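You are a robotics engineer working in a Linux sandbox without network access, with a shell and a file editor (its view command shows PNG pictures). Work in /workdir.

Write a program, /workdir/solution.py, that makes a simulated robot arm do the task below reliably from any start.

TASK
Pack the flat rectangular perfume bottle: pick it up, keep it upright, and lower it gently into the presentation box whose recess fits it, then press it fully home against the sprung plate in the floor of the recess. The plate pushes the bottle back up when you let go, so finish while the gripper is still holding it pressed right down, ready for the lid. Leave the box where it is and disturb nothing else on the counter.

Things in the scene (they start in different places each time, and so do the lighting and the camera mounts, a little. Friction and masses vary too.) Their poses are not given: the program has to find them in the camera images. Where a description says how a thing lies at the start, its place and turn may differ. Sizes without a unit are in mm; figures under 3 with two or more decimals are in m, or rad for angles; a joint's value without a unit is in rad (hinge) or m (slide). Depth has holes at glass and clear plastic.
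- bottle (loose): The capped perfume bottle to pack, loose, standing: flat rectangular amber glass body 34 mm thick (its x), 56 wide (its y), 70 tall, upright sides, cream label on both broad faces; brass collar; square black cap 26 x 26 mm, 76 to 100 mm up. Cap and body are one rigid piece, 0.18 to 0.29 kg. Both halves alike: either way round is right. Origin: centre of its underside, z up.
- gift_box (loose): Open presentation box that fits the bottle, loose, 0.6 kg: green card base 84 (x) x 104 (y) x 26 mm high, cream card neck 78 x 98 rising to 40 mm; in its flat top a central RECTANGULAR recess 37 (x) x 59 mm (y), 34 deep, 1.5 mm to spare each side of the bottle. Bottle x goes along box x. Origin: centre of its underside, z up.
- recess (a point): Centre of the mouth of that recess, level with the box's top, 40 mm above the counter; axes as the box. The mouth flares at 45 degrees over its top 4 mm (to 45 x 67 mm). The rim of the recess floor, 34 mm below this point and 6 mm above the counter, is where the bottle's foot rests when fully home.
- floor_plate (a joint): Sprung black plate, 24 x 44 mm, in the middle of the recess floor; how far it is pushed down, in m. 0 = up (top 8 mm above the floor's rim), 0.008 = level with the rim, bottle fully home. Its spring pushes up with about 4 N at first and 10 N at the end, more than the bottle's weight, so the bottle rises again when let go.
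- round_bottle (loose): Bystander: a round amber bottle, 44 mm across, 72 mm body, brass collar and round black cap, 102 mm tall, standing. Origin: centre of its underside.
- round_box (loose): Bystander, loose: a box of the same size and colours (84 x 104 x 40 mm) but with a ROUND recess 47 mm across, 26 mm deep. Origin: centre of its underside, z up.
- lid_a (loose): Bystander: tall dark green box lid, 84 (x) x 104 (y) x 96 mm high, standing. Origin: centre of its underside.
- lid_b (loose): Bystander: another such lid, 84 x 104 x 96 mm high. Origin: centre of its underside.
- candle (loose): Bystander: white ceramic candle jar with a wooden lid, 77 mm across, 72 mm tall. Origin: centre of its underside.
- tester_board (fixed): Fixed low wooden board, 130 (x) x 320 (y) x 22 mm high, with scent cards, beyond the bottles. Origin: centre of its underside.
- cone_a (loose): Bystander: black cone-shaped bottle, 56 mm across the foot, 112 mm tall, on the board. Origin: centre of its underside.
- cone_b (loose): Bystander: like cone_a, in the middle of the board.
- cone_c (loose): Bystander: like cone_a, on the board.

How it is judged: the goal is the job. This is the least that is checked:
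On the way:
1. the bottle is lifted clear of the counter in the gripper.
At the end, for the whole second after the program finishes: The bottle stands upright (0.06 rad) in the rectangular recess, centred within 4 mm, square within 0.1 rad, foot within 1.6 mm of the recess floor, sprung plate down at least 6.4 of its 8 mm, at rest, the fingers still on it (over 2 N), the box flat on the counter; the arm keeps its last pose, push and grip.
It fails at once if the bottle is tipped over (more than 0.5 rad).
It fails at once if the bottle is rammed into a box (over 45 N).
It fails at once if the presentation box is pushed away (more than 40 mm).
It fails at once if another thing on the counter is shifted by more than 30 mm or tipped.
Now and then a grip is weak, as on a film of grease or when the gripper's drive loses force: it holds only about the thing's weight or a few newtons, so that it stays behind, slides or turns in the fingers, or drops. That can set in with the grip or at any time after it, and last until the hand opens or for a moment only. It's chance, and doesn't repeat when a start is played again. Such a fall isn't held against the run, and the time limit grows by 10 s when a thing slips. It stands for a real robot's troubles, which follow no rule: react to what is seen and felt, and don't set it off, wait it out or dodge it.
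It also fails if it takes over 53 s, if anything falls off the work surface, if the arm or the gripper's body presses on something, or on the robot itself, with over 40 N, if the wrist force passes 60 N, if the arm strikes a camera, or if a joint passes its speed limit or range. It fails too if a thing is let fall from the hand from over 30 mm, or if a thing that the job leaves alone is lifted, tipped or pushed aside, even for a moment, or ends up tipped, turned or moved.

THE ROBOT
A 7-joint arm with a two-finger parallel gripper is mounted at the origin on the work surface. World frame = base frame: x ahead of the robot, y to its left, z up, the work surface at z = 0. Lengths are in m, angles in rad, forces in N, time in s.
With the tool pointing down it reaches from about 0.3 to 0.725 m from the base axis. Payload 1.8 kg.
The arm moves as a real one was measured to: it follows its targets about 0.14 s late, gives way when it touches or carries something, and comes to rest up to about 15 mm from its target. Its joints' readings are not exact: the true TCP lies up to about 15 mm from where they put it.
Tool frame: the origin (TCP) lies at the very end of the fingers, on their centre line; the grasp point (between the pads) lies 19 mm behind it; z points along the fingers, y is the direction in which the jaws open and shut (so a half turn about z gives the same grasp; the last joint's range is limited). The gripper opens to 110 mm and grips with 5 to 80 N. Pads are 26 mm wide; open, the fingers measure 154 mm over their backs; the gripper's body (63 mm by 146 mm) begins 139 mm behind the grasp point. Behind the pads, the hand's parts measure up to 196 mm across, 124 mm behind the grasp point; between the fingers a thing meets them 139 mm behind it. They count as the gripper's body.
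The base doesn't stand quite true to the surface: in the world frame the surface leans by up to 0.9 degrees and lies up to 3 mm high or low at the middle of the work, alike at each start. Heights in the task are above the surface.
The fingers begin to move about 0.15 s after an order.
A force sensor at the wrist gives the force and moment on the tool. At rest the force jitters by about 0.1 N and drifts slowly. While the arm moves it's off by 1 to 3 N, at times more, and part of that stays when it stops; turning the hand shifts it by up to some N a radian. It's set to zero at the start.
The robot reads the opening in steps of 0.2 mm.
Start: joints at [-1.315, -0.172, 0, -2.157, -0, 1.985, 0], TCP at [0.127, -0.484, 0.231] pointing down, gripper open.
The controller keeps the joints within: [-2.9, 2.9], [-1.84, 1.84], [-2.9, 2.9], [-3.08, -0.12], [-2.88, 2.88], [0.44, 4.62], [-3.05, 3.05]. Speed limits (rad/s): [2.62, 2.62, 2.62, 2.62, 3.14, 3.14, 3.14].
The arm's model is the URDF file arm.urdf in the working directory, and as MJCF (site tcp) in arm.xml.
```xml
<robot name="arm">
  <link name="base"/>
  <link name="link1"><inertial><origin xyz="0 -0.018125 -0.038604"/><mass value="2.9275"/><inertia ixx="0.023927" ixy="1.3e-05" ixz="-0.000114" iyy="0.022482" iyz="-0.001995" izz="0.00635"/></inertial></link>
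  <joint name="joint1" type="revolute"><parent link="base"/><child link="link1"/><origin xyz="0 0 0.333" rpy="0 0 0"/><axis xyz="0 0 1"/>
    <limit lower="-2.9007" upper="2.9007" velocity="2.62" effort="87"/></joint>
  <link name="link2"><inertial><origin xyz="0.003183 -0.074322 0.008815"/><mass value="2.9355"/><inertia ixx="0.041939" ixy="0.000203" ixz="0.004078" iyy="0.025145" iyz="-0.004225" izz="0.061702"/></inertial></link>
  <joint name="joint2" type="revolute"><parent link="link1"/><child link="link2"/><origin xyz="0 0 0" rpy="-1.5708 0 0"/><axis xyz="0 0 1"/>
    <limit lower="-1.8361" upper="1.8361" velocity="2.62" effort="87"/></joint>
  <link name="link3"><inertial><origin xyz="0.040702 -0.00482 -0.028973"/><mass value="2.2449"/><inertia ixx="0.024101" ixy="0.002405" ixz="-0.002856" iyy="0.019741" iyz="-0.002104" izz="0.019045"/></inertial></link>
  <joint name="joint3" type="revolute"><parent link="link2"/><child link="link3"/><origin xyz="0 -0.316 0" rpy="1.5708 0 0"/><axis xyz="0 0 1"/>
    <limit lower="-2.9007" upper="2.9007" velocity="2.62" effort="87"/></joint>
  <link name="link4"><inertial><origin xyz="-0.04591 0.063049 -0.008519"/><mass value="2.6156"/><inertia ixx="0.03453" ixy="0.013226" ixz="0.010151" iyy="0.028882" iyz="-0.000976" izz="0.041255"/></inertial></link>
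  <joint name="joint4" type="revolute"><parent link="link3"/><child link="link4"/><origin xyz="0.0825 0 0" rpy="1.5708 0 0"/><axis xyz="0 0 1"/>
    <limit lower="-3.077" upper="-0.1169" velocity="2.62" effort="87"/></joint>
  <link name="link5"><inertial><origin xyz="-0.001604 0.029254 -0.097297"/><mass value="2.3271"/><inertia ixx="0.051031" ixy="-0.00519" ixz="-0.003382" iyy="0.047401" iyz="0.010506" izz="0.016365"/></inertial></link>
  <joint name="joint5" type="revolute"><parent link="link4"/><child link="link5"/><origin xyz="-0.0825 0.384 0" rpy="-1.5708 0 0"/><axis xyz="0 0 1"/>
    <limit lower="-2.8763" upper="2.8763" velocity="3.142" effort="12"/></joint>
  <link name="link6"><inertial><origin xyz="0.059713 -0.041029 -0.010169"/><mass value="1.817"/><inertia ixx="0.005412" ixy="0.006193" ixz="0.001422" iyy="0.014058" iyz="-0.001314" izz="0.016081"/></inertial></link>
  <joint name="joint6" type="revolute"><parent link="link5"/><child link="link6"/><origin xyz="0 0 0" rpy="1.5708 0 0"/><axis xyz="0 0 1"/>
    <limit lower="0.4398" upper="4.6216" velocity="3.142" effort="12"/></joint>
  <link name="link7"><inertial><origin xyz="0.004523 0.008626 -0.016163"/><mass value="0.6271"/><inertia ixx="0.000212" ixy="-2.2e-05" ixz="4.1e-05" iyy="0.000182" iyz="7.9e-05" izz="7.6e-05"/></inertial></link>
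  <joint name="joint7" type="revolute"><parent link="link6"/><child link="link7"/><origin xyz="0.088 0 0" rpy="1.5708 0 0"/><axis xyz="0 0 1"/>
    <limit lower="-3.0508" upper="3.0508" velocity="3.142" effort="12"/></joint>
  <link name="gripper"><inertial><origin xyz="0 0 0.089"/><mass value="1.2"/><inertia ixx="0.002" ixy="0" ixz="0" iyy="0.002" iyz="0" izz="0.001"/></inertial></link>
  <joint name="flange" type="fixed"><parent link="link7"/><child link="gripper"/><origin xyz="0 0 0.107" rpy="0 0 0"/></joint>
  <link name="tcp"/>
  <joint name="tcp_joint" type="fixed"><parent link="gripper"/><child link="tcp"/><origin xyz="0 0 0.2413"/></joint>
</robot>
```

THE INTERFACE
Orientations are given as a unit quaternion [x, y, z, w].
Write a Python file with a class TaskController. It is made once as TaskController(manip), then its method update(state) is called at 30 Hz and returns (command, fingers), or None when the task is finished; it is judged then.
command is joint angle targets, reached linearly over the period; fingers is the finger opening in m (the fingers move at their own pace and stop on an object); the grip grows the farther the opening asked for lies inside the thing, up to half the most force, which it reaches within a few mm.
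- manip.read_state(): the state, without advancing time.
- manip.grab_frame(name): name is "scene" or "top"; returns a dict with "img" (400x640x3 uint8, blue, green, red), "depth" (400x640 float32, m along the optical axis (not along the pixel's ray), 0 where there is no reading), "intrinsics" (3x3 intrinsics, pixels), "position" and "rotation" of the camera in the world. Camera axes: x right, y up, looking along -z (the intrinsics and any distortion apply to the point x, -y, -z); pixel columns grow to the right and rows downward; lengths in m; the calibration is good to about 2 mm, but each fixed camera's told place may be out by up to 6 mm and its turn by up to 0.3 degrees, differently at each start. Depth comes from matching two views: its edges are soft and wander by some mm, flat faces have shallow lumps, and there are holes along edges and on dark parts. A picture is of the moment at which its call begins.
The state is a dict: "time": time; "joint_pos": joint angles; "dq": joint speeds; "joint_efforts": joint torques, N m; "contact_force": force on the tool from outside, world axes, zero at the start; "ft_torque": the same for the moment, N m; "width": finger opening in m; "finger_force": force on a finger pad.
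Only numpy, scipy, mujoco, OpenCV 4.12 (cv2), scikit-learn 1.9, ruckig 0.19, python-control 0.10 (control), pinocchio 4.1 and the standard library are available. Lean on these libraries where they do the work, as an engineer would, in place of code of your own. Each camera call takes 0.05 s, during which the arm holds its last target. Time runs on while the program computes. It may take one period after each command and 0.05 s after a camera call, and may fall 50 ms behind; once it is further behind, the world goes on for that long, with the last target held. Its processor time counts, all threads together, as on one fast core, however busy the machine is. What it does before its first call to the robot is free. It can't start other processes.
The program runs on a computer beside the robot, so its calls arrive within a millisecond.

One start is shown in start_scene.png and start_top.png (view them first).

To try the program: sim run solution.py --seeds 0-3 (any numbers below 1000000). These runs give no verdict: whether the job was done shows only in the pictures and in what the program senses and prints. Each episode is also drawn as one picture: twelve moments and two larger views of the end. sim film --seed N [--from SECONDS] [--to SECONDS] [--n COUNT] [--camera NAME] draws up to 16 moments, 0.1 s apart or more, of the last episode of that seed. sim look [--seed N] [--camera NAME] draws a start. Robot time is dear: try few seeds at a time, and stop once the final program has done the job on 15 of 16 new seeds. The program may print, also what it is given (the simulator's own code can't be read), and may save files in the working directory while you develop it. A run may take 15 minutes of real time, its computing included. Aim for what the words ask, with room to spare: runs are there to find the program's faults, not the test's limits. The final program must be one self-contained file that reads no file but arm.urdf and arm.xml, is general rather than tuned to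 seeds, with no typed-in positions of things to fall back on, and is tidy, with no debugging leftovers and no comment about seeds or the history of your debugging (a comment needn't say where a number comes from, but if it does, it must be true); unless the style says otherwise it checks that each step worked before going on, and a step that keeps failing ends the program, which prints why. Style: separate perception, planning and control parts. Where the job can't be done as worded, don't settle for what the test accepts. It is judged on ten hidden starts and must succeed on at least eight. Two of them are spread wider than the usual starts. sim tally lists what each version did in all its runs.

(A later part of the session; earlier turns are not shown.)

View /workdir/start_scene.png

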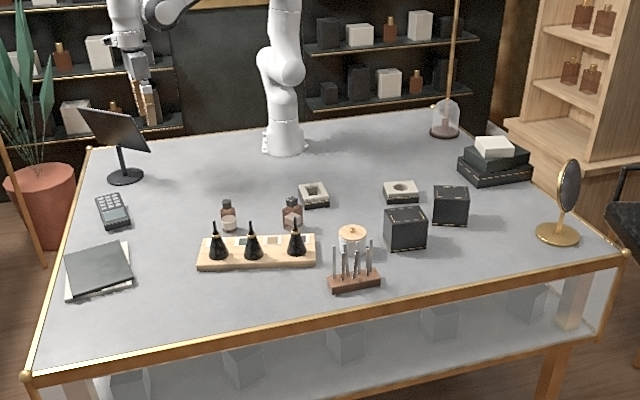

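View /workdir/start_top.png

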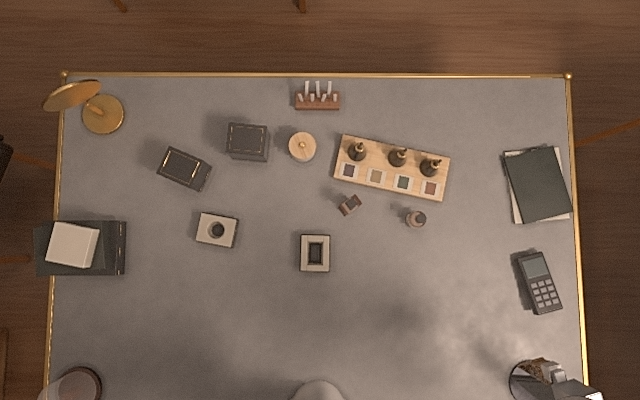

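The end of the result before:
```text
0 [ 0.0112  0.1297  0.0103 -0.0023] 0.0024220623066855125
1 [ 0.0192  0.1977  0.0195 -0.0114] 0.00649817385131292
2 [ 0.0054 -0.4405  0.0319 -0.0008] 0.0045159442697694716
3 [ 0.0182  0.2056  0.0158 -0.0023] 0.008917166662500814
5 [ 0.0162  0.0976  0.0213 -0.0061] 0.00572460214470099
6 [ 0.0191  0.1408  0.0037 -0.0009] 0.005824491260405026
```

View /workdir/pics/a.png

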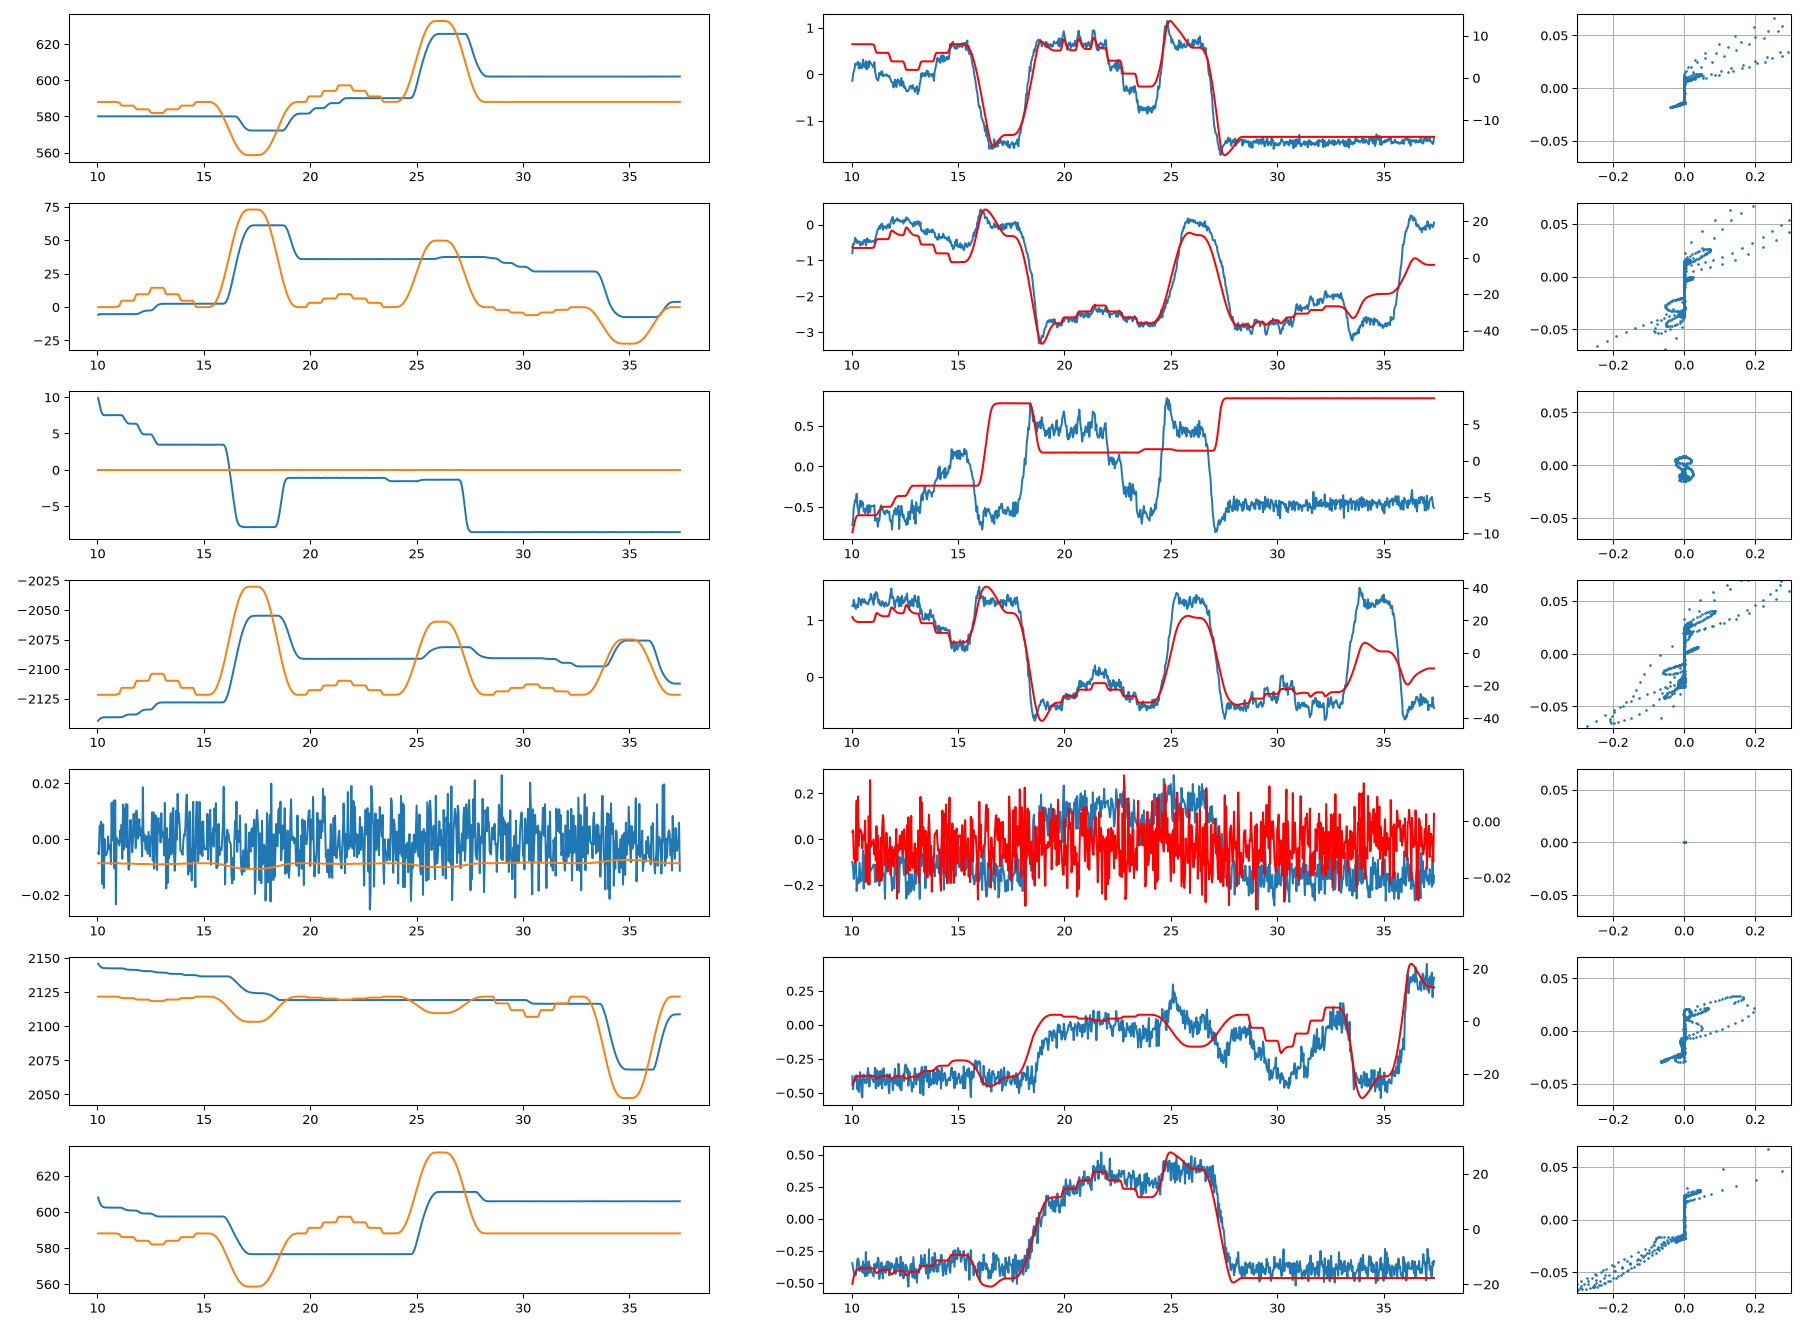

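```bash
cd /workdir; cat > dev/v6.py <<'E'
from v import *;from mv import *
np.set_printoptions(suppress=True,precision=2,linewidth=160)
L,F=pickle.load(open('dev/mv.pkl','rb'))
g=lambda k:np.array([l[0][k] for l in L]);t=g('time');qc=np.array([l[1] for l in L]);q=g('joint_pos');dq=g('dq');tau=g('joint_efforts')
G=[];I=[];dd=np.gradient(dq,t,axis=0)
for a,b,c in zip(q,dq,dd):
    Dt.qpos[:]=a;Dt.qvel[:]=b;mujoco.mj_forward(M,Dt);G.append(Dt.qfrc_bias.copy());o=np.zeros(7);mujoco.mj_mulM(M,Dt,o,c);I.append(o)
tau=tau-G
best=[]
for back in(0,.019,.1,.14,.2413):
  for dl in (0,.01,.02,.03,.045):
    e=np.c_[[np.interp(t-dl,t+1/30,qc[:,j]) for j in range(7)]].T-q
    A=[]
    for a,ee,v in zip(q,e,dq):
        p,r,J=fk(a);J[:3]+=np.cross(J[3:].T,-r[:,2]*back).T
        A.append(np.c_[np.diag(ee),J[:3].T@J[:3]@ee,J[3:].T@J[3:]@ee,-np.diag(v),-J[:3].T@J[:3]@v,-J[3:].T@J[3:]@v,np.eye(7)])
    A=np.vstack(A);c=np.linalg.lstsq(A,tau.ravel())[0];best.append(((A@c-tau.ravel()).std(),back,dl,c))
best.sort(key=lambda b:b[0])
for b in best[:4]:print(b)
for j in range(7):
    m=abs(dq[:,j])>.008
    if m.sum()>5: print(j,np.linalg.lstsq(np.c_[np.sign(dq[:,j]),dq[:,j],t*0+1][m],(tau-I)[m,j])[0])
E
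python3 dev/v6.py
```

```text
(np.float64(0.10030200994371649), 0.2413, 0.01, array([  46.43,   32.64,   37.54,   26.25, -161.95,   25.2 ,   11.51,  369.64,   12.7 ,    6.43,    6.9 ,   -0.84,    6.03,   -3.78,    1.73,    1.25,   36.34,
          1.94,   -0.36,    0.05,   -0.35,    0.01,   -0.02,   -0.02,   -0.03]))
(np.float64(0.10426734747512804), 0.2413, 0, array([  45.61,   33.82,   36.79,   26.16, -264.64,   25.66,   12.63,  351.54,   10.65,    6.75,    7.18,   -0.44,    6.2 ,   -4.12,    2.06,    1.54,   37.56,
          1.76,   -0.36,    0.01,   -0.34,    0.04,   -0.03,   -0.01,   -0.03]))
(np.float64(0.10445687209826232), 0.2413, 0.02, array([ 47.12,  31.43,  38.35,  26.24, -62.37,  24.82,  10.35, 387.52,  14.61,   6.08,   6.63,  -1.6 ,   5.84,  -3.59,   1.42,   0.98,  34.77,   2.07,  -0.37,
         0.08,  -0.35,  -0.02,  -0.02,  -0.03,  -0.03]))
(np.float64(0.1178747648714112), 0.2413, 0.03, array([ 47.66,  30.33,  39.19,  26.14,  25.52,  24.63,   9.3 , 403.77,  16.13,   5.69,   6.38,  -2.83,   5.63,  -3.51,   1.13,   0.75,  32.72,   2.11,  -0.37,
         0.11,  -0.36,  -0.04,  -0.01,  -0.04,  -0.03]))
0 [ 1.1  -0.42 -0.44]
1 [ 1.41  0.14 -1.2 ]
2 [ 0.57 -6.44 -0.17]
3 [ 0.93 -0.22  0.46]
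5 [ 0.35  0.42 -0.04]
6 [ 0.38 -0.06  0.01]
```

```bash
cd /workdir; cat > dev/sur.py <<'E'
from mv import *
import itertools
from multiprocessing import Pool
KQ=np.array([40,30,50,25,35,25,10.]);KX=np.array([400]*3+[15]*3);DQ=np.array([4,6,5,5,3,2,1.]);DX=np.array([37]*3+[2]*3);FR=np.array([1.1,1.4,.6,.9,.4,.35,.38])
def sim(a):
    kp,ki,ff,lam,v0,fs,dl=a
    m=mujoco.MjModel.from_xml_path('arm.xml');m.opt.gravity[:]=0;m.opt.timestep=1/600;m.dof_frictionloss[:]=FR*fs;m.dof_solimp[:,:2]=.9999;m.dof_solref[:,0]=.004;d=mujoco.MjData(m)
    x=np.array([.45,.1,.17,0]);q=ik(np.array([0,0,0,-2,0,2,0.]),x[:3],0);d.qpos[:]=q
    X=[]
    for dx,T,H in(([0,.2,0,1],2,.7),([.003,-.002,0,0],.4,.6),([0,0,-.04,0],3,.3),([0,.001,0,0],.3,.5),([0,0,.08,0],1.3,.7)):
        n=int(T*30)
        for i in range(1,n+1+int(H*30)):
            t=min(1,i/n);X.append(x+np.array(dx)*(10*t**3-15*t**4+6*t**5))
        x=X[-1]
    I=np.zeros(7);last=q;buf=[q]*dl;E=[];vp=np.zeros(7);V=[]
    for x in X:
        qn=ik(q,x[:3],x[3]);v=(qn-q)*30;e=q-d.qpos;p,_,J=fk(d.qpos);E.append(p-fk(q)[0]);q=qn
        K=np.diag(KQ)+J.T*KX@J;D=np.diag(DQ)+J.T*DX@J;I+=ki*np.clip(e,-.01,.01)/30
        o=np.zeros(7);mujoco.mj_mulM(m,d,o,(v-vp)*30);vp=v
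        c=q+kp*e+I+np.linalg.solve(K,o+D@v+ff*FR*np.tanh((v+lam*e)/v0))
        for k in range(20):
            buf.append(last+(c-last)*(k+1)/20);d.qfrc_applied[:]=K@(buf.pop(0)-d.qpos)-D@d.qvel+np.array([.1,1.2,0,-.46,0,0,0]);mujoco.mj_step(m,d)
        last=c;V.append(J[:3]@d.qvel)
    E=np.linalg.norm(E,axis=1)*1e3
    return E[:60].max(),E[75:225].max(),np.sqrt((E[75:225]**2).mean()),E[235:].max(),np.abs(np.diff(V[75:235],axis=0)).mean()*30e3
if __name__=='__main__':
    P=list(itertools.product((0.5,1,2),(3,8),(0,.5,.8),(4,10),(.01,.02)))
    r=np.array(Pool(4).map(sim,[p+c for p in P for c in((1,9),(.7,18),(1.3,9))])).reshape(len(P),3,-1)
    for i in np.argsort(r[:,:,2].max(1))[:45]:print(P[i],r[i,0].round(2),r[i].max(0).round(2))
E
OMP_NUM_THREADS=1 python3 dev/sur.py
```

```text
(1, 8, 0.5, 10, 0.01) [ 2.12  1.51  0.62  4.04 18.61] [ 2.56  1.61  0.71  5.29 26.67]
(1, 8, 0.5, 4, 0.01) [ 2.11  1.62  0.61  4.06 19.95] [ 2.55  1.87  0.74  4.09 19.95]
(2, 3, 0.8, 4, 0.01) [ 1.48  1.44  0.53  2.18 17.38] [ 2.75  2.41  0.77  3.86 38.21]
(1, 8, 0.8, 4, 0.01) [ 1.71  1.92  0.67  1.87 24.44] [ 2.82  2.61  0.8   3.75 38.84]
(0.5, 8, 0.8, 10, 0.02) [ 1.93  2.41  0.6   3.7  26.06] [ 2.45  2.41  0.8   4.94 35.43]
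(1, 8, 0.5, 4, 0.02) [ 2.09  1.86  0.65  4.95 19.83] [ 2.8   2.34  0.81  6.57 25.61]
(1, 8, 0.8, 4, 0.02) [ 1.72  2.03  0.67  3.72 21.83] [ 3.01  2.58  0.82  5.26 28.22]
(2, 3, 0.8, 4, 0.02) [ 1.8   1.88  0.55  3.08 18.82] [ 2.85  2.58  0.82  4.16 29.09]
(1, 3, 0.8, 10, 0.01) [ 1.87  1.28  0.5   2.83 21.86] [ 2.42  2.34  0.82  5.01 24.3 ]
(1, 3, 0.8, 4, 0.01) [ 1.87  1.35  0.55  2.86 13.9 ] [ 2.45  2.22  0.82  4.83 17.03]
(2, 3, 0.8, 10, 0.02) [ 1.66  1.63  0.59  2.69 29.15] [ 2.65  2.2   0.85  3.69 57.57]
(2, 3, 0.5, 4, 0.01) [ 1.79  2.14  0.64  3.58 16.03] [ 2.86  2.51  0.85  4.79 20.43]
(0.5, 3, 0.8, 10, 0.01) [ 2.25  1.22  0.51  3.59 16.53] [ 2.89  2.31  0.86  5.83 21.6 ]
(0.5, 8, 0.5, 10, 0.02) [ 2.4   1.62  0.71  4.61 22.8 ] [ 2.94  2.48  0.87  7.15 32.3 ]
(0.5, 3, 0.8, 4, 0.01) [ 2.23  1.47  0.63  3.55 13.56] [ 2.98  2.11  0.88  5.83 14.88]
(2, 3, 0.5, 4, 0.02) [ 1.83  1.97  0.65  4.31 16.2 ] [ 2.88  2.55  0.88  5.27 29.57]
(1, 8, 0.8, 10, 0.02) [ 1.7   1.91  0.75  2.29 37.75] [ 2.59  2.17  0.89  5.15 43.39]
(1, 8, 0.8, 10, 0.01) [ 1.72  1.71  0.63  2.9  28.01] [ 2.15  2.14  0.89  4.29 50.64]
(1, 8, 0, 4, 0.02) [ 2.71  2.5   0.82  4.98 20.07] [ 3.68  2.75  0.9   7.69 25.67]
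(1, 8, 0, 4, 0.01) [ 2.71  2.5   0.82  4.98 20.07] [ 3.68  2.75  0.9   7.69 25.67]
(1, 8, 0, 10, 0.02) [ 2.71  2.5   0.82  4.98 20.07] [ 3.68  2.75  0.9   7.69 25.67]
(1, 8, 0, 10, 0.01) [ 2.71  2.5   0.82  4.98 20.07] [ 3.68  2.75  0.9   7.69 25.67]
(2, 3, 0.5, 10, 0.02) [ 1.79  1.86  0.65  3.8  25.37] [ 2.79  2.41  0.9   5.02 27.6 ]
(1, 8, 0.5, 10, 0.02) [ 2.09  1.67  0.64  4.14 22.95] [ 2.74  2.18  0.91  5.78 37.55]
(1, 3, 0.8, 10, 0.02) [ 1.86  1.69  0.57  3.75 22.75] [ 2.39  2.65  0.92  5.48 32.05]
(1, 3, 0.8, 4, 0.02) [ 1.89  1.63  0.6   3.62 12.17] [ 2.61  2.56  0.93  5.67 17.83]
(2, 3, 0, 4, 0.01) [ 2.36  1.37  0.66  5.95 15.6 ] [ 2.89  1.71  0.93  7.36 21.6 ]
(2, 3, 0, 10, 0.02) [ 2.36  1.37  0.66  5.95 15.6 ] [ 2.89  1.71  0.93  7.36 21.6 ]
(2, 3, 0, 4, 0.02) [ 2.36  1.37  0.66  5.95 15.6 ] [ 2.89  1.71  0.93  7.36 21.6 ]
(2, 3, 0, 10, 0.01) [ 2.36  1.37  0.66  5.95 15.6 ] [ 2.89  1.71  0.93  7.36 21.6 ]
(2, 3, 0.5, 10, 0.01) [ 1.8   1.99  0.66  3.48 24.75] [ 2.82  2.42  0.95  4.68 33.21]
(0.5, 3, 0.8, 10, 0.02) [ 2.19  1.64  0.65  4.23 19.98] [ 2.85  2.72  0.95  6.59 27.1 ]
(0.5, 8, 0.5, 4, 0.02) [ 2.39  1.89  0.96  3.51 24.58] [ 2.94  2.24  0.96  7.25 25.65]
(0.5, 8, 0.5, 4, 0.01) [ 2.42  2.74  0.94  4.68 19.91] [ 2.95  2.74  0.97  5.67 21.97]
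(0.5, 8, 0.5, 10, 0.01) [ 2.44  2.8   0.99  3.77 26.16] [ 2.96  2.8   0.99  5.17 26.16]
(0.5, 3, 0.8, 4, 0.02) [ 2.21  1.54  0.65  4.48 11.08] [ 2.88  2.5   1.01  6.85 16.7 ]
(1, 3, 0.5, 4, 0.01) [ 2.34  2.17  0.74  4.66 12.02] [ 2.89  3.14  1.02  6.56 13.81]
(0.5, 8, 0.8, 4, 0.02) [ 1.96  2.08  0.89  4.24 21.08] [ 3.19  3.01  1.03  4.46 23.3 ]
(1, 3, 0.5, 4, 0.02) [ 2.32  2.43  0.8   5.17 12.2 ] [ 2.88  3.28  1.07  7.08 14.16]
(2, 3, 0.8, 10, 0.01) [ 1.48  1.38  0.52  2.44 23.05] [  2.54   2.22   1.07   3.8  111.58]
(1, 3, 0.5, 10, 0.01) [ 2.36  2.28  0.8   4.53 21.58] [ 2.9   3.19  1.09  6.59 24.72]
(1, 3, 0.5, 10, 0.02) [ 2.32  2.48  0.83  5.01 21.13] [ 2.88  3.3   1.1   6.95 21.13]
(2, 8, 0, 4, 0.01) [ 3.    1.1   0.55  4.66 27.18] [ 5.32  2.92  1.12  5.68 55.04]
(2, 8, 0, 4, 0.02) [ 3.    1.1   0.55  4.66 27.18] [ 5.32  2.92  1.12  5.68 55.04]
(2, 8, 0, 10, 0.01) [ 3.    1.1   0.55  4.66 27.18] [ 5.32  2.92  1.12  5.68 55.04]
```

```bash
cd /workdir; cat > dev/part1.py <<'E'
"""Pack the flat perfume bottle into its presentation box and hold it pressed home.

Perception  finds the bottle and the box by fitting their known shapes to the camera images, and
            measures the hand against them, since the joint readings alone are too coarse.
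Planning    picks the way round to grasp and a low, clear route to the box.
Control     servos the soft arm and runs the steps, checking each by sight or by force.

Poses are in the counter frame: the world frame, levelled so that the counter top is z = 0.
"""
import itertools
from collections import deque, namedtuple
from dataclasses import dataclass, replace

import cv2
import mujoco
import numpy as np
from scipy import ndimage
from scipy.interpolate import CubicSpline
from scipy.spatial import cKDTree
from scipy.spatial.transform import Rotation

cv2.setNumThreads(1)

DT = 1 / 30
UP = np.array([0.0, 0.0, 1.0])

BOTTLE_THICKNESS, BOTTLE_WIDTH = 0.034, 0.056
SHOULDER_HEIGHT, BOTTLE_HEIGHT = 0.070, 0.100
BOX_HEIGHT, FLOOR_HEIGHT, PLATE_TRAVEL = 0.040, 0.006, 0.008
WRIST_CAP_HEIGHT = 0.4170     # top of the wrist's round cap above the TCP
GRIP_HEIGHT = 0.043           # fingertips above the bottle's foot: clear of the box when home


class StepFailed(Exception):
    """A step did not work and the job cannot go on."""


def turn(yaw, pitch=0.0):
    """Rotation about z by yaw, after one about y by pitch."""
    return Rotation.from_euler("yz", [pitch, yaw]).as_matrix()


def wrap_half_turn(angle):
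    return (angle + np.pi / 2) % np.pi - np.pi / 2


Pose = namedtuple("Pose", "position rotation")


def yaw_of(pose):
    return np.arctan2(pose.rotation[1, 0], pose.rotation[0, 0])


# ======================================================================================
# Perception
# ======================================================================================

@dataclass
class View:
    """A camera's picture; its rotation has the axes x right, y down, z ahead."""
    image: np.ndarray
    depth: np.ndarray
    intrinsics: np.ndarray
    position: np.ndarray
    rotation: np.ndarray

    @classmethod
    def grab(cls, manip, name, count):
        """The mean of several frames, in the world frame."""
        frames = [manip.grab_frame(name) for _ in range(count)]
        depths = np.array([f["depth"] for f in frames])
        readings = (depths > 0).sum(0)
        depth = np.where(2 * readings >= count, depths.sum(0) / np.maximum(readings, 1), np.nan)
        image = np.mean([f["img"] for f in frames], axis=0, dtype=np.float32)
        first = frames[0]
        rotation = Rotation.from_quat(first["rotation"]).as_matrix() * [1, -1, -1]
        return cls(image, depth, np.array(first["intrinsics"]), np.array(first["position"]), rotation)

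    def in_frame(self, frame):
        return replace(self, position=(self.position - frame.position) @ frame.rotation,
                       rotation=frame.rotation.T @ self.rotation)

    def shifted(self, shift):
        return replace(self, position=self.position + shift)

    def project(self, points):
        pixels = (points - self.position) @ self.rotation @ self.intrinsics.T
        return pixels[..., :2] / pixels[..., 2:]

    def rays(self, pixels=None):
        if pixels is None:
            pixels = np.dstack(np.indices(self.depth.shape)[::-1])
        to_world = self.rotation @ np.linalg.inv(self.intrinsics)
        return pixels @ to_world[:, :2].T + to_world[:, 2]

    def points(self):
        return self.position + self.rays() * self.depth[..., None]

    def at_height(self, height, pixels=None):
        """Where the pixels' rays meet a level plane."""
        rays = self.rays(pixels)
        return self.position + rays * (height - self.position[2]) / rays[..., 2:]


# ---- Shapes: lists of faces, in the order in which they are painted.

Face = namedtuple("Face", "corners colour")
GREY, CREAM, DARK, SHADE = (175, 175, 175), (215, 225, 228), (70, 70, 70), (120, 126, 128)
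BROWN, GLASS = (75, 95, 118), (90, 97, 120)
BOX_TOP = (216, 226, 229)


def rectangle(size_x, size_y, z, y=0.0):
    signs = np.array([[1, -1, 0], [1, 1, 0], [-1, 1, 0], [-1, -1, 0]])
    return signs * [size_x / 2, size_y / 2, 0] + [0, y, z]


def circle(diameter, z):
    angles = np.linspace(0, 2 * np.pi, 12, endpoint=False)
    return np.c_[np.cos(angles), np.sin(angles), 0 * angles] * diameter / 2 + z * UP


def band(lower, upper, colour):
    """The faces between two outlines."""
    return [Face(np.array([lower[i - 1], lower[i], upper[i], upper[i - 1]]), colour)
            for i in range(len(lower))]


def prism(outline, top, colour):
    upper = outline * [1, 1, 0] + top * UP
    return band(outline, upper, colour) + [Face(upper, colour)]


def placed(shape, pose):
    return [Face(f.corners @ pose.rotation.T + pose.position, f.colour) for f in shape]


def flat_bottle_shape(label_width=0.040, label_bottom=0.014, label_top=0.044):
    label = prism(rectangle(0.035, label_width, label_bottom), label_top, GREY)
    body = prism(rectangle(BOTTLE_THICKNESS, BOTTLE_WIDTH, 0), SHOULDER_HEIGHT, GLASS)
    cap = prism(rectangle(0.026, 0.026, 0.076), BOTTLE_HEIGHT, DARK)
    return label[0::2] + body + label[1::2] + cap


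def round_bottle_shape():
    label = prism(circle(0.046, 0.014), 0.044, GREY)
    body = prism(circle(0.045, 0), 0.072, GLASS)
    return label[-1:] + body + label[:-1] + prism(circle(0.027, 0.078), 0.102, DARK)


def gift_box_shape():
    floor, throat = rectangle(0.037, 0.059, FLOOR_HEIGHT), rectangle(0.037, 0.059, 0.036)
    mouth, rim = rectangle(0.045, 0.067, BOX_HEIGHT), rectangle(0.078, 0.098, BOX_HEIGHT)
    foot, ledge = rectangle(0.084, 0.104, 0), rectangle(0.084, 0.104, 0.026)
    neck = rectangle(0.078, 0.098, 0.026)
    return ([Face(floor, DARK)] + band(throat, floor, SHADE) + band(mouth, throat, GREY)
            + band(foot, ledge, DARK) + band(ledge, neck, DARK) + band(neck, rim, GREY)
            + band(rim, mouth, CREAM))


def finger_shape(p=(0.002, 0.031, 0.037, 0.024, 0.026, 0.0, 0.070, 0.112)):
    """The finger on the +y side: pad on y = 0, tip at z = 0."""
    tip, knee, root = (rectangle(width, thickness, z, thickness / 2) for width, thickness, z in
                       ((p[3], p[0], p[5]), (p[4], p[1], p[6]), (p[4], p[2], p[7])))
    return band(tip, knee, BROWN) + band(knee, root, BROWN) + prism(root, 0.140, GREY)


FLAT_BOTTLE, ROUND_BOTTLE = flat_bottle_shape(), round_bottle_shape()
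GIFT_BOX, FINGER = gift_box_shape(), finger_shape()


def hand_shape(view, hand, opening, held=()):
    """Both fingers and what is held between them, the far finger first."""
    sides = [1, -1] if (view.position - hand.position) @ hand.rotation[:, 1] < 0 else [-1, 1]
    far, near = (placed(FINGER, Pose(hand.position + s * opening / 2 * hand.rotation[:, 1],
                                     hand.rotation * [s, s, 1])) for s in sides)
    return far + list(held) + near


class Patch:
    """The pixels around a shape, to be explained by that shape with one free colour per face."""
    OVERSAMPLE, MARGIN, BLUR = 5, 8, 0.6
    PSF = (0.7, 0.5, 1.3)

    def __init__(self, view, shape, backdrop=None):
        """backdrop: an earlier image of the same place, without the shape."""
        self.view = view
        pixels = view.project(np.vstack([f.corners for f in shape]))
        self.corner = np.floor(pixels.min(0)).astype(int) - self.MARGIN
        self.size = tuple(np.ceil(pixels.max(0)).astype(int) + self.MARGIN - self.corner)
        cover, _, _ = self.paint(shape)
        distance = ndimage.distance_transform_edt(cover[..., 0] > 0.5)
        self.used = distance <= 3
        image = cv2.GaussianBlur(self.crop(view.image), (0, 0), self.BLUR)
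        behind = np.ones_like(image)
        if backdrop is not None:
            behind = cv2.GaussianBlur(self.crop(backdrop), (0, 0), self.BLUR)
        outside = (distance > 2.5).astype(np.float32)[..., None]
        lighting = (cv2.GaussianBlur(image * outside, (61, 61), 2.5) + 1e-20) \
            / (cv2.GaussianBlur(behind * outside, (61, 61), 2.5) + 1e-20)
        self.background = (behind * lighting)[self.used]
        self.pixels = image[self.used]
        self.weights = np.ones((len(self.pixels), 1), np.float32)

    def crop(self, image, border=0):
        size = np.array(self.size)
        return cv2.getRectSubPix(image, (size + 2 * border).tolist(), (self.corner + (size - 1) / 2).tolist())

    def paint(self, shape):
        """Each region's share of each pixel (background first), its rough colour, and whether the
        background shows through it."""
        width, height = self.size
        scale = self.OVERSAMPLE
        solid, glass = np.zeros((2, height * scale, width * scale), np.uint8)
        for number, face in enumerate(shape, 1):
            outline = (self.view.project(face.corners) - self.corner + 0.5) * scale - 0.5
            outline = np.round(outline * 16).astype(np.int32)
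            if cv2.contourArea(outline, oriented=True) >= 0:
                continue
            cv2.fillConvexPoly(glass, outline, number if face.colour == GLASS else 0, shift=4)
            if face.colour != GLASS:
                cv2.fillConvexPoly(solid, outline, number, shift=4)
        codes = glass.astype(np.intp) * 256 + solid
        present = np.bincount(codes.ravel()) > 0
        front, back = np.divmod(np.flatnonzero(present), 256)
        pixel = np.arange(height * scale)[:, None] // scale * width + np.arange(width * scale) // scale
        bins = pixel * len(front) + (np.cumsum(present) - 1)[codes]
        cover = np.bincount(bins.ravel(), minlength=height * width * len(front)).astype(np.float32)
        palette = np.array([GREY] + [f.colour for f in shape], np.float32)
        return (cover.reshape(height, width, -1) / scale ** 2, palette[np.where(front, front, back)],
                (front > 0) & (back == 0))

    def search(self, shape, reach):
        """The shift in pixels at which the shape, in its rough colours, matches the image best."""
        brightness_and_redness = np.array([[0.3, -2], [0.4, 0], [0.3, 2]], np.float32)
        cover, colours, _ = self.paint(shape)
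        scores = cv2.matchTemplate(self.crop(self.view.image, reach) @ brightness_and_redness,
                                   cover @ colours @ brightness_and_redness, cv2.TM_CCOEFF_NORMED,
                                   mask=self.used.astype(np.uint8))
        return np.array(cv2.minMaxLoc(np.nan_to_num(scores, posinf=0))[3]) - reach

    def residuals(self, shape):
        """Weighted colour errors left when each region takes the colour that suits it best."""
        cover, _, clear = self.paint(shape)
        a, k, b = self.PSF
        cover = (1 + k) * cv2.GaussianBlur(cover, (5, 5), a)[self.used] - k * cv2.GaussianBlur(cover, (7, 7), b)[self.used]
        showing = cover[:, 0] + 0.3 * cover[:, clear].sum(1)
        target = (self.pixels - showing[:, None] * self.background) * self.weights
        basis = cover[:, 1:] * self.weights
        colours = np.linalg.solve(basis.T @ basis + 0.02 * np.eye(basis.shape[1]),
                                  basis.T @ target + 0.02 * self.pixels.mean(0))
        return target - basis @ colours

    def reweight(self, shape):
        """Discount the pixels the shape can't explain; returns the misfit relative to the contrast."""
        errors = np.linalg.norm(self.residuals(shape) / self.weights, axis=1, keepdims=True)
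        self.weights = (1 / np.sqrt(1 + (errors / (3 * np.median(errors))) ** 2)).astype(np.float32)
        return errors.mean() / np.linalg.norm(self.pixels.std(0))


Fit = namedtuple("Fit", "values misfit")


def fit_shape(view, build, guess, steps, backdrop=None, reach=0, rounds=8):
    """Fit build(values), a shape, to the view. The first two values are its x and y.

    steps holds, for each value, a change that moves the outline by a fraction of a pixel; reach is
    how many pixels the guess may be out by.
    """
    values, steps = np.array(guess, float), np.array(steps)
    if reach:
        shape = build(values)
        centre = np.vstack([f.corners for f in shape]).mean(0)
        pixel = view.project(centre) + Patch(view, shape).search(shape, reach)
        values[:2] += (view.at_height(centre[2], pixel) - centre)[:2]
    for count in range(rounds):
        shape = build(values)
        if count % 3 == 0:
            patch = Patch(view, shape, backdrop)
        patch.reweight(shape)
        slopes = np.array([(patch.residuals(build(values + step)) - patch.residuals(build(values - step))).ravel() / 2
                           for step in np.diag(steps)])
        change = np.linalg.lstsq(slopes.T, -patch.residuals(shape).ravel(), rcond=None)[0]
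        values += np.clip(change, -3, 3) * steps
        if count >= 3 and np.abs(change).max() < 0.08:
            break
    return Fit(values, patch.reweight(build(values)))


def standing(shape, height=0.0):
    """A builder of the shape, upright, from its x, y and yaw."""
    return lambda v: placed(shape, Pose(np.array([v[0], v[1], height]), turn(v[2] if len(v) > 2 else 0)))


def within_reach(points):
    radius = np.hypot(points[..., 0], points[..., 1])
    return (points[..., 0] > 0.15) & (radius > 0.22) & (radius < 0.82)


def find_counter(top):
    """The counter frame, from a robust plane fit to the top camera's depth."""
    points = top.points()[::2, ::2]
    points = points[within_reach(points) & (np.abs(points[..., 2]) < 0.04)]
    design = np.c_[points[:, :2], np.ones(len(points))]
    plane = np.array([0, 0, np.median(points[:, 2])])
    for tolerance in (0.012, 0.008, 0.005, 0.004):
        near = np.abs(design @ plane - points[:, 2]) < tolerance
        plane = np.linalg.lstsq(design[near], points[near, 2], rcond=None)[0]
    return Pose(plane[2] * UP, Rotation.from_rotvec([plane[1], -plane[0], 0]).as_matrix())


def blobs(mask, least):
    """The row and column indices of each connected part of the mask."""
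    labels, _ = ndimage.label(mask)
    return [index for index in ndimage.value_indices(labels, ignore_value=0).values() if len(index[0]) >= least]


def find_box(top):
    """The box with the rectangular recess: of the things of its size, the one its shape fits best."""
    points = top.points()
    level = within_reach(points) & (np.abs(points[..., 2] - BOX_HEIGHT) < 0.009)
    fits = []
    for index in blobs(ndimage.binary_opening(level), 250):
        centre, sides, angle = cv2.minAreaRect(points[index][:, :2].astype(np.float32))
        if np.abs(np.sort(sides) - [0.078, 0.098]).max() < 0.02:
            yaw = np.radians(angle) + (np.pi / 2 if sides[0] > sides[1] else 0)
            fits.append(fit_shape(top, standing(GIFT_BOX), [*centre, yaw], [0.001, 0.001, 0.025]))
    print('box', fits)  # DEV
    if not fits:
        raise StepFailed("the box with the rectangular recess is not in sight")
    x, y, yaw = min(fits, key=lambda fit: fit.misfit).values
    return Pose(np.array([x, y, 0]), turn(yaw))


def find_bottle(top, scene):
    """The flat bottle: of the caps that stand on glass, the one that looks more flat than round."""
    points = top.points()
    level = within_reach(points) & (np.abs(points[..., 2] - BOTTLE_HEIGHT - 0.006) < 0.018)
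    glass = ndimage.uniform_filter(np.isnan(top.depth).astype(np.float32), 21)
    found = []
    for index in blobs(level, 35):
        cap = np.median(points[index], axis=0)
        if len(index[0]) > 260 or glass[index].mean() < 0.12:
            continue
        build = standing(FLAT_BOTTLE)
        patch = Patch(top, standing(prism(circle(0.066, 0), BOTTLE_HEIGHT, DARK))(cap[:2]))
        guess = min(([*cap[:2], yaw] for yaw in np.arange(12) * np.pi / 12),
                    key=lambda v: np.linalg.norm(patch.residuals(build(v))))
        flat = fit_shape(top, build, guess, [0.001, 0.001, 0.05], reach=2)
        flat_side = fit_shape(scene, build, flat.values, [0.002, 0.001, 0.05], reach=9)
        other = fit_shape(top, standing(ROUND_BOTTLE), cap[:2], [0.001, 0.001], rounds=4)
        other_side = fit_shape(scene, standing(ROUND_BOTTLE), flat_side.values[:2], [0.002, 0.001], rounds=4)
        print('bottle', cap, len(index[0]), glass[index].mean().round(2), flat.values, flat_side.values-flat.values, np.round([flat.misfit, other.misfit, flat_side.misfit, other_side.misfit], 3))  # DEV
        found.append((flat.misfit * flat_side.misfit / (other.misfit * other_side.misfit), flat))
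    x, y, yaw = min(found)[1].values
    return Pose(np.array([x, y, 0]), turn(yaw))
E
cat > dev/t1.py <<'E'
from part1 import *
import pickle,time
np.set_printoptions(suppress=True,precision=4,linewidth=200)
class Fake:
    def __init__(s,d): s.d=d;s.i=0
    def grab_frame(s,n):
        s.i+=1;f=s.d[n];return f[s.i%len(f)] if isinstance(f,list) else f
def show(view,shape,backdrop=None,k=5,S=(56,56)):
    p=Patch(view,shape,backdrop);a=p.crop(view.image);r=np.zeros_like(a);r[p.used]=p.residuals(shape)
    a=cv2.resize(a,None,fx=k,fy=k,interpolation=0).astype('u1');r=cv2.resize(np.clip(128+3*r,0,255),None,fx=k,fy=k,interpolation=0).astype('u1')
    for f in shape:
        o=((view.project(f.corners)-p.corner+.5)*k-.5).round().astype('i4')
        if cv2.contourArea(o,True)<0: cv2.polylines(a,[o],1,(0,255,0))
    pad=lambda a:np.pad(a,((0,S[1]*k),(0,S[0]*k),(0,0)))[:S[1]*k,:S[0]*k]
    return np.vstack([pad(a),pad(r)])
def load(i):
    m=Fake(pickle.load(open(f'dev/start{i}.pkl','rb')));top=View.grab(m,'top',3);C=find_counter(top)
    return top.in_frame(C),View.grab(m,'scene',3).in_frame(C),C
if __name__=='__main__':
    cols=[];out=[]
    for i in range(8):
        t=time.process_time();top,sc,C=load(i);print(i,C.position,C.rotation[:,2])
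        b=find_box(top);o=find_bottle(top,sc)
        g=[*b.position[:2],yaw_of(b)];f=fit_shape(sc,standing(GIFT_BOX),g,[.002,.001,.025],reach=9);print('box side',f.values-g,f.misfit,time.process_time()-t)
        h=fit_shape(sc,standing(FLAT_BOTTLE),[*o.position[:2],yaw_of(o)],[.002,.001,.05],reach=9);out.append((f.values,h.values))
        cols.append(np.vstack([show(*a,k=4,S=(56,52)) for a in((top,placed(GIFT_BOX,b)),(sc,standing(GIFT_BOX)(f.values)),(top,placed(FLAT_BOTTLE,o)),(sc,standing(FLAT_BOTTLE)(h.values)))]))
    cv2.imwrite('pics/a.png',np.hstack(cols));pickle.dump(out,open('dev/fits.pkl','wb'))
E
python3 dev/t1.py
```

View /workdir/pics/a.png

```text
0 [0.     0.     0.0105] [ 0.0118 -0.0097  0.9999]
box [Fit(values=array([0.5077, 0.087 , 0.5102]), misfit=np.float64(0.2900011306221784)), Fit(values=array([0.4247, 0.2038, 2.2345]), misfit=np.float64(0.12962995298412666))]
bottle [ 0.4289 -0.0569  0.0992] 89 0.31 [ 0.4293 -0.0596  2.4158] [-0.0204  0.0042  0.2061] [0.245 0.466 0.252 0.516]
bottle [ 0.4319 -0.3412  0.0978] 78 0.34 [ 0.4323 -0.3482  0.3411] [-0.0213 -0.0029 -0.0584] [0.437 0.358 0.415 0.211]
box side [-0.0232  0.0075 -0.0071] 0.17197272228447028 0.5512867120000001
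1 [0.     0.     0.0055] [ 0.0124 -0.0133  0.9998]
box [Fit(values=array([ 0.5543, -0.0134,  2.2028]), misfit=np.float64(0.1298877494682147)), Fit(values=array([0.4291, 0.2976, 3.1027]), misfit=np.float64(0.23415031812949055))]
bottle [ 0.4613 -0.1407  0.099 ] 91 0.27 [ 0.4667 -0.1458  0.8772] [-0.0022 -0.0036  0.42  ] [0.415 0.251 0.306 0.221]
bottle [ 0.4159 -0.2614  0.0971] 98 0.39 [ 0.4132 -0.2661  0.9278] [ 0.0058 -0.008   0.1344] [0.243 0.516 0.225 0.407]
box side [ 0.0055 -0.0089 -0.0012] 0.1414639186616764 0.5528367360000002
2 [0.     0.     0.0127] [ 0.0078 -0.0084  0.9999]
box [Fit(values=array([0.559 , 0.0463, 2.7618]), misfit=np.float64(0.3048215952771897)), Fit(values=array([0.5374, 0.3674, 2.0349]), misfit=np.float64(0.14945999796125867))]
bottle [ 0.535  -0.1287  0.0997] 77 0.28 [ 0.5376 -0.1333 -0.095 ] [ 0.0097  0.002  -0.0014] [0.34  0.198 0.471 0.237]
bottle [ 0.3871 -0.2902  0.0981] 69 0.3 [ 0.3864 -0.2951  2.7348] [0.0097 0.0059 0.0611] [0.197 0.297 0.262 0.454]
box side [0.0041 0.     0.0112] 0.20569530230860075 0.5576322710000001
3 [0.     0.     0.0057] [ 0.0111 -0.0049  0.9999]
box [Fit(values=array([ 0.517 , -0.002 ,  2.3084]), misfit=np.float64(0.14624556045786116)), Fit(values=array([0.4454, 0.3026, 2.8484]), misfit=np.float64(0.24582932239350258))]
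bottle [ 0.4595 -0.2874  0.1001] 78 0.32 [ 0.4548 -0.2937  2.314 ] [ 0.0056  0.0027 -0.5286] [0.324 0.304 0.348 0.21 ]
bottle [ 0.4195 -0.1731  0.0988] 98 0.35 [ 0.4166 -0.1755  0.8057] [0.0044 0.0018 0.1377] [0.203 0.571 0.268 0.373]
box side [0.0013 0.0008 0.0031] 0.13278084406916194 0.5805700570000001
4 [0.     0.     0.0063] [ 0.0127 -0.0078  0.9999]
box [Fit(values=array([0.4945, 0.0499, 3.0514]), misfit=np.float64(0.33500887986836375)), Fit(values=array([0.3983, 0.2486, 1.404 ]), misfit=np.float64(0.15840919220234306))]
bottle [ 0.5195 -0.4015  0.0961] 81 0.34 [ 0.5181 -0.4074  0.7487] [-0.012  -0.0031  0.2233] [0.25  0.533 0.248 0.492]
bottle [ 0.4705 -0.1295  0.1004] 84 0.26 [ 0.4694 -0.1323  2.9741] [-0.0183  0.0016  0.0256] [0.274 0.229 0.389 0.202]
box side [-0.0165  0.0044  0.0008] 0.12265808820527159 0.5243676219999998
5 [0.     0.     0.0071] [ 0.0107 -0.0087  0.9999]
box [Fit(values=array([0.4802, 0.0682, 2.296 ]), misfit=np.float64(0.15689670202792583)), Fit(values=array([0.4655, 0.2914, 2.5129]), misfit=np.float64(0.2206506273956828))]
bottle [ 0.5075 -0.0794  0.0997] 85 0.33 [ 0.5077 -0.0805  2.4946] [-0.0001 -0.0058  0.265 ] [0.251 0.494 0.262 0.453]
bottle [ 0.4939 -0.3053  0.0986] 77 0.3 [ 0.4964 -0.3122  0.2634] [-0.0019 -0.0082 -0.2018] [0.392 0.298 0.495 0.239]
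box side [-0.0045 -0.0043  0.0026] 0.14510726723399325 0.6247473819999998
6 [0.     0.     0.0126] [ 0.0104 -0.0036  0.9999]
box [Fit(values=array([0.5665, 0.053 , 2.7453]), misfit=np.float64(0.31047001003211516)), Fit(values=array([0.4955, 0.3581, 2.9126]), misfit=np.float64(0.12463407224487136))]
bottle [ 0.5832 -0.3332  0.0966] 95 0.36 [ 0.583  -0.3355  2.5423] [ 0.016  -0.0009 -0.1193] [0.223 0.506 0.253 0.436]
bottle [ 0.4512 -0.1625  0.0986] 82 0.28 [ 0.4497 -0.1678  2.7042] [0.0133 0.0003 0.285 ] [0.271 0.251 0.361 0.179]
box side [ 0.0093 -0.0008  0.0089] 0.18356934269728511 0.5437886079999998
7 [0.     0.     0.0058] [ 0.0073 -0.007   0.9999]
box [Fit(values=array([0.486 , 0.072 , 2.8706]), misfit=np.float64(0.15740838497807927)), Fit(values=array([0.4566, 0.3222, 0.3229]), misfit=np.float64(0.22026858228551047))]
bottle [ 0.4727 -0.1691  0.0985] 79 0.36 [ 0.4756 -0.1734  2.7842] [-0.0069  0.0072  0.058 ] [0.184 0.477 0.236 0.398]
bottle [ 0.4718 -0.3358  0.0992] 89 0.28 [ 0.4712 -0.3413  2.6038] [-0.0095  0.0064  0.215 ] [0.322 0.349 0.387 0.224]
box side [-0.007   0.0074  0.0008] 0.18839870605213116 0.5156998869999994
```

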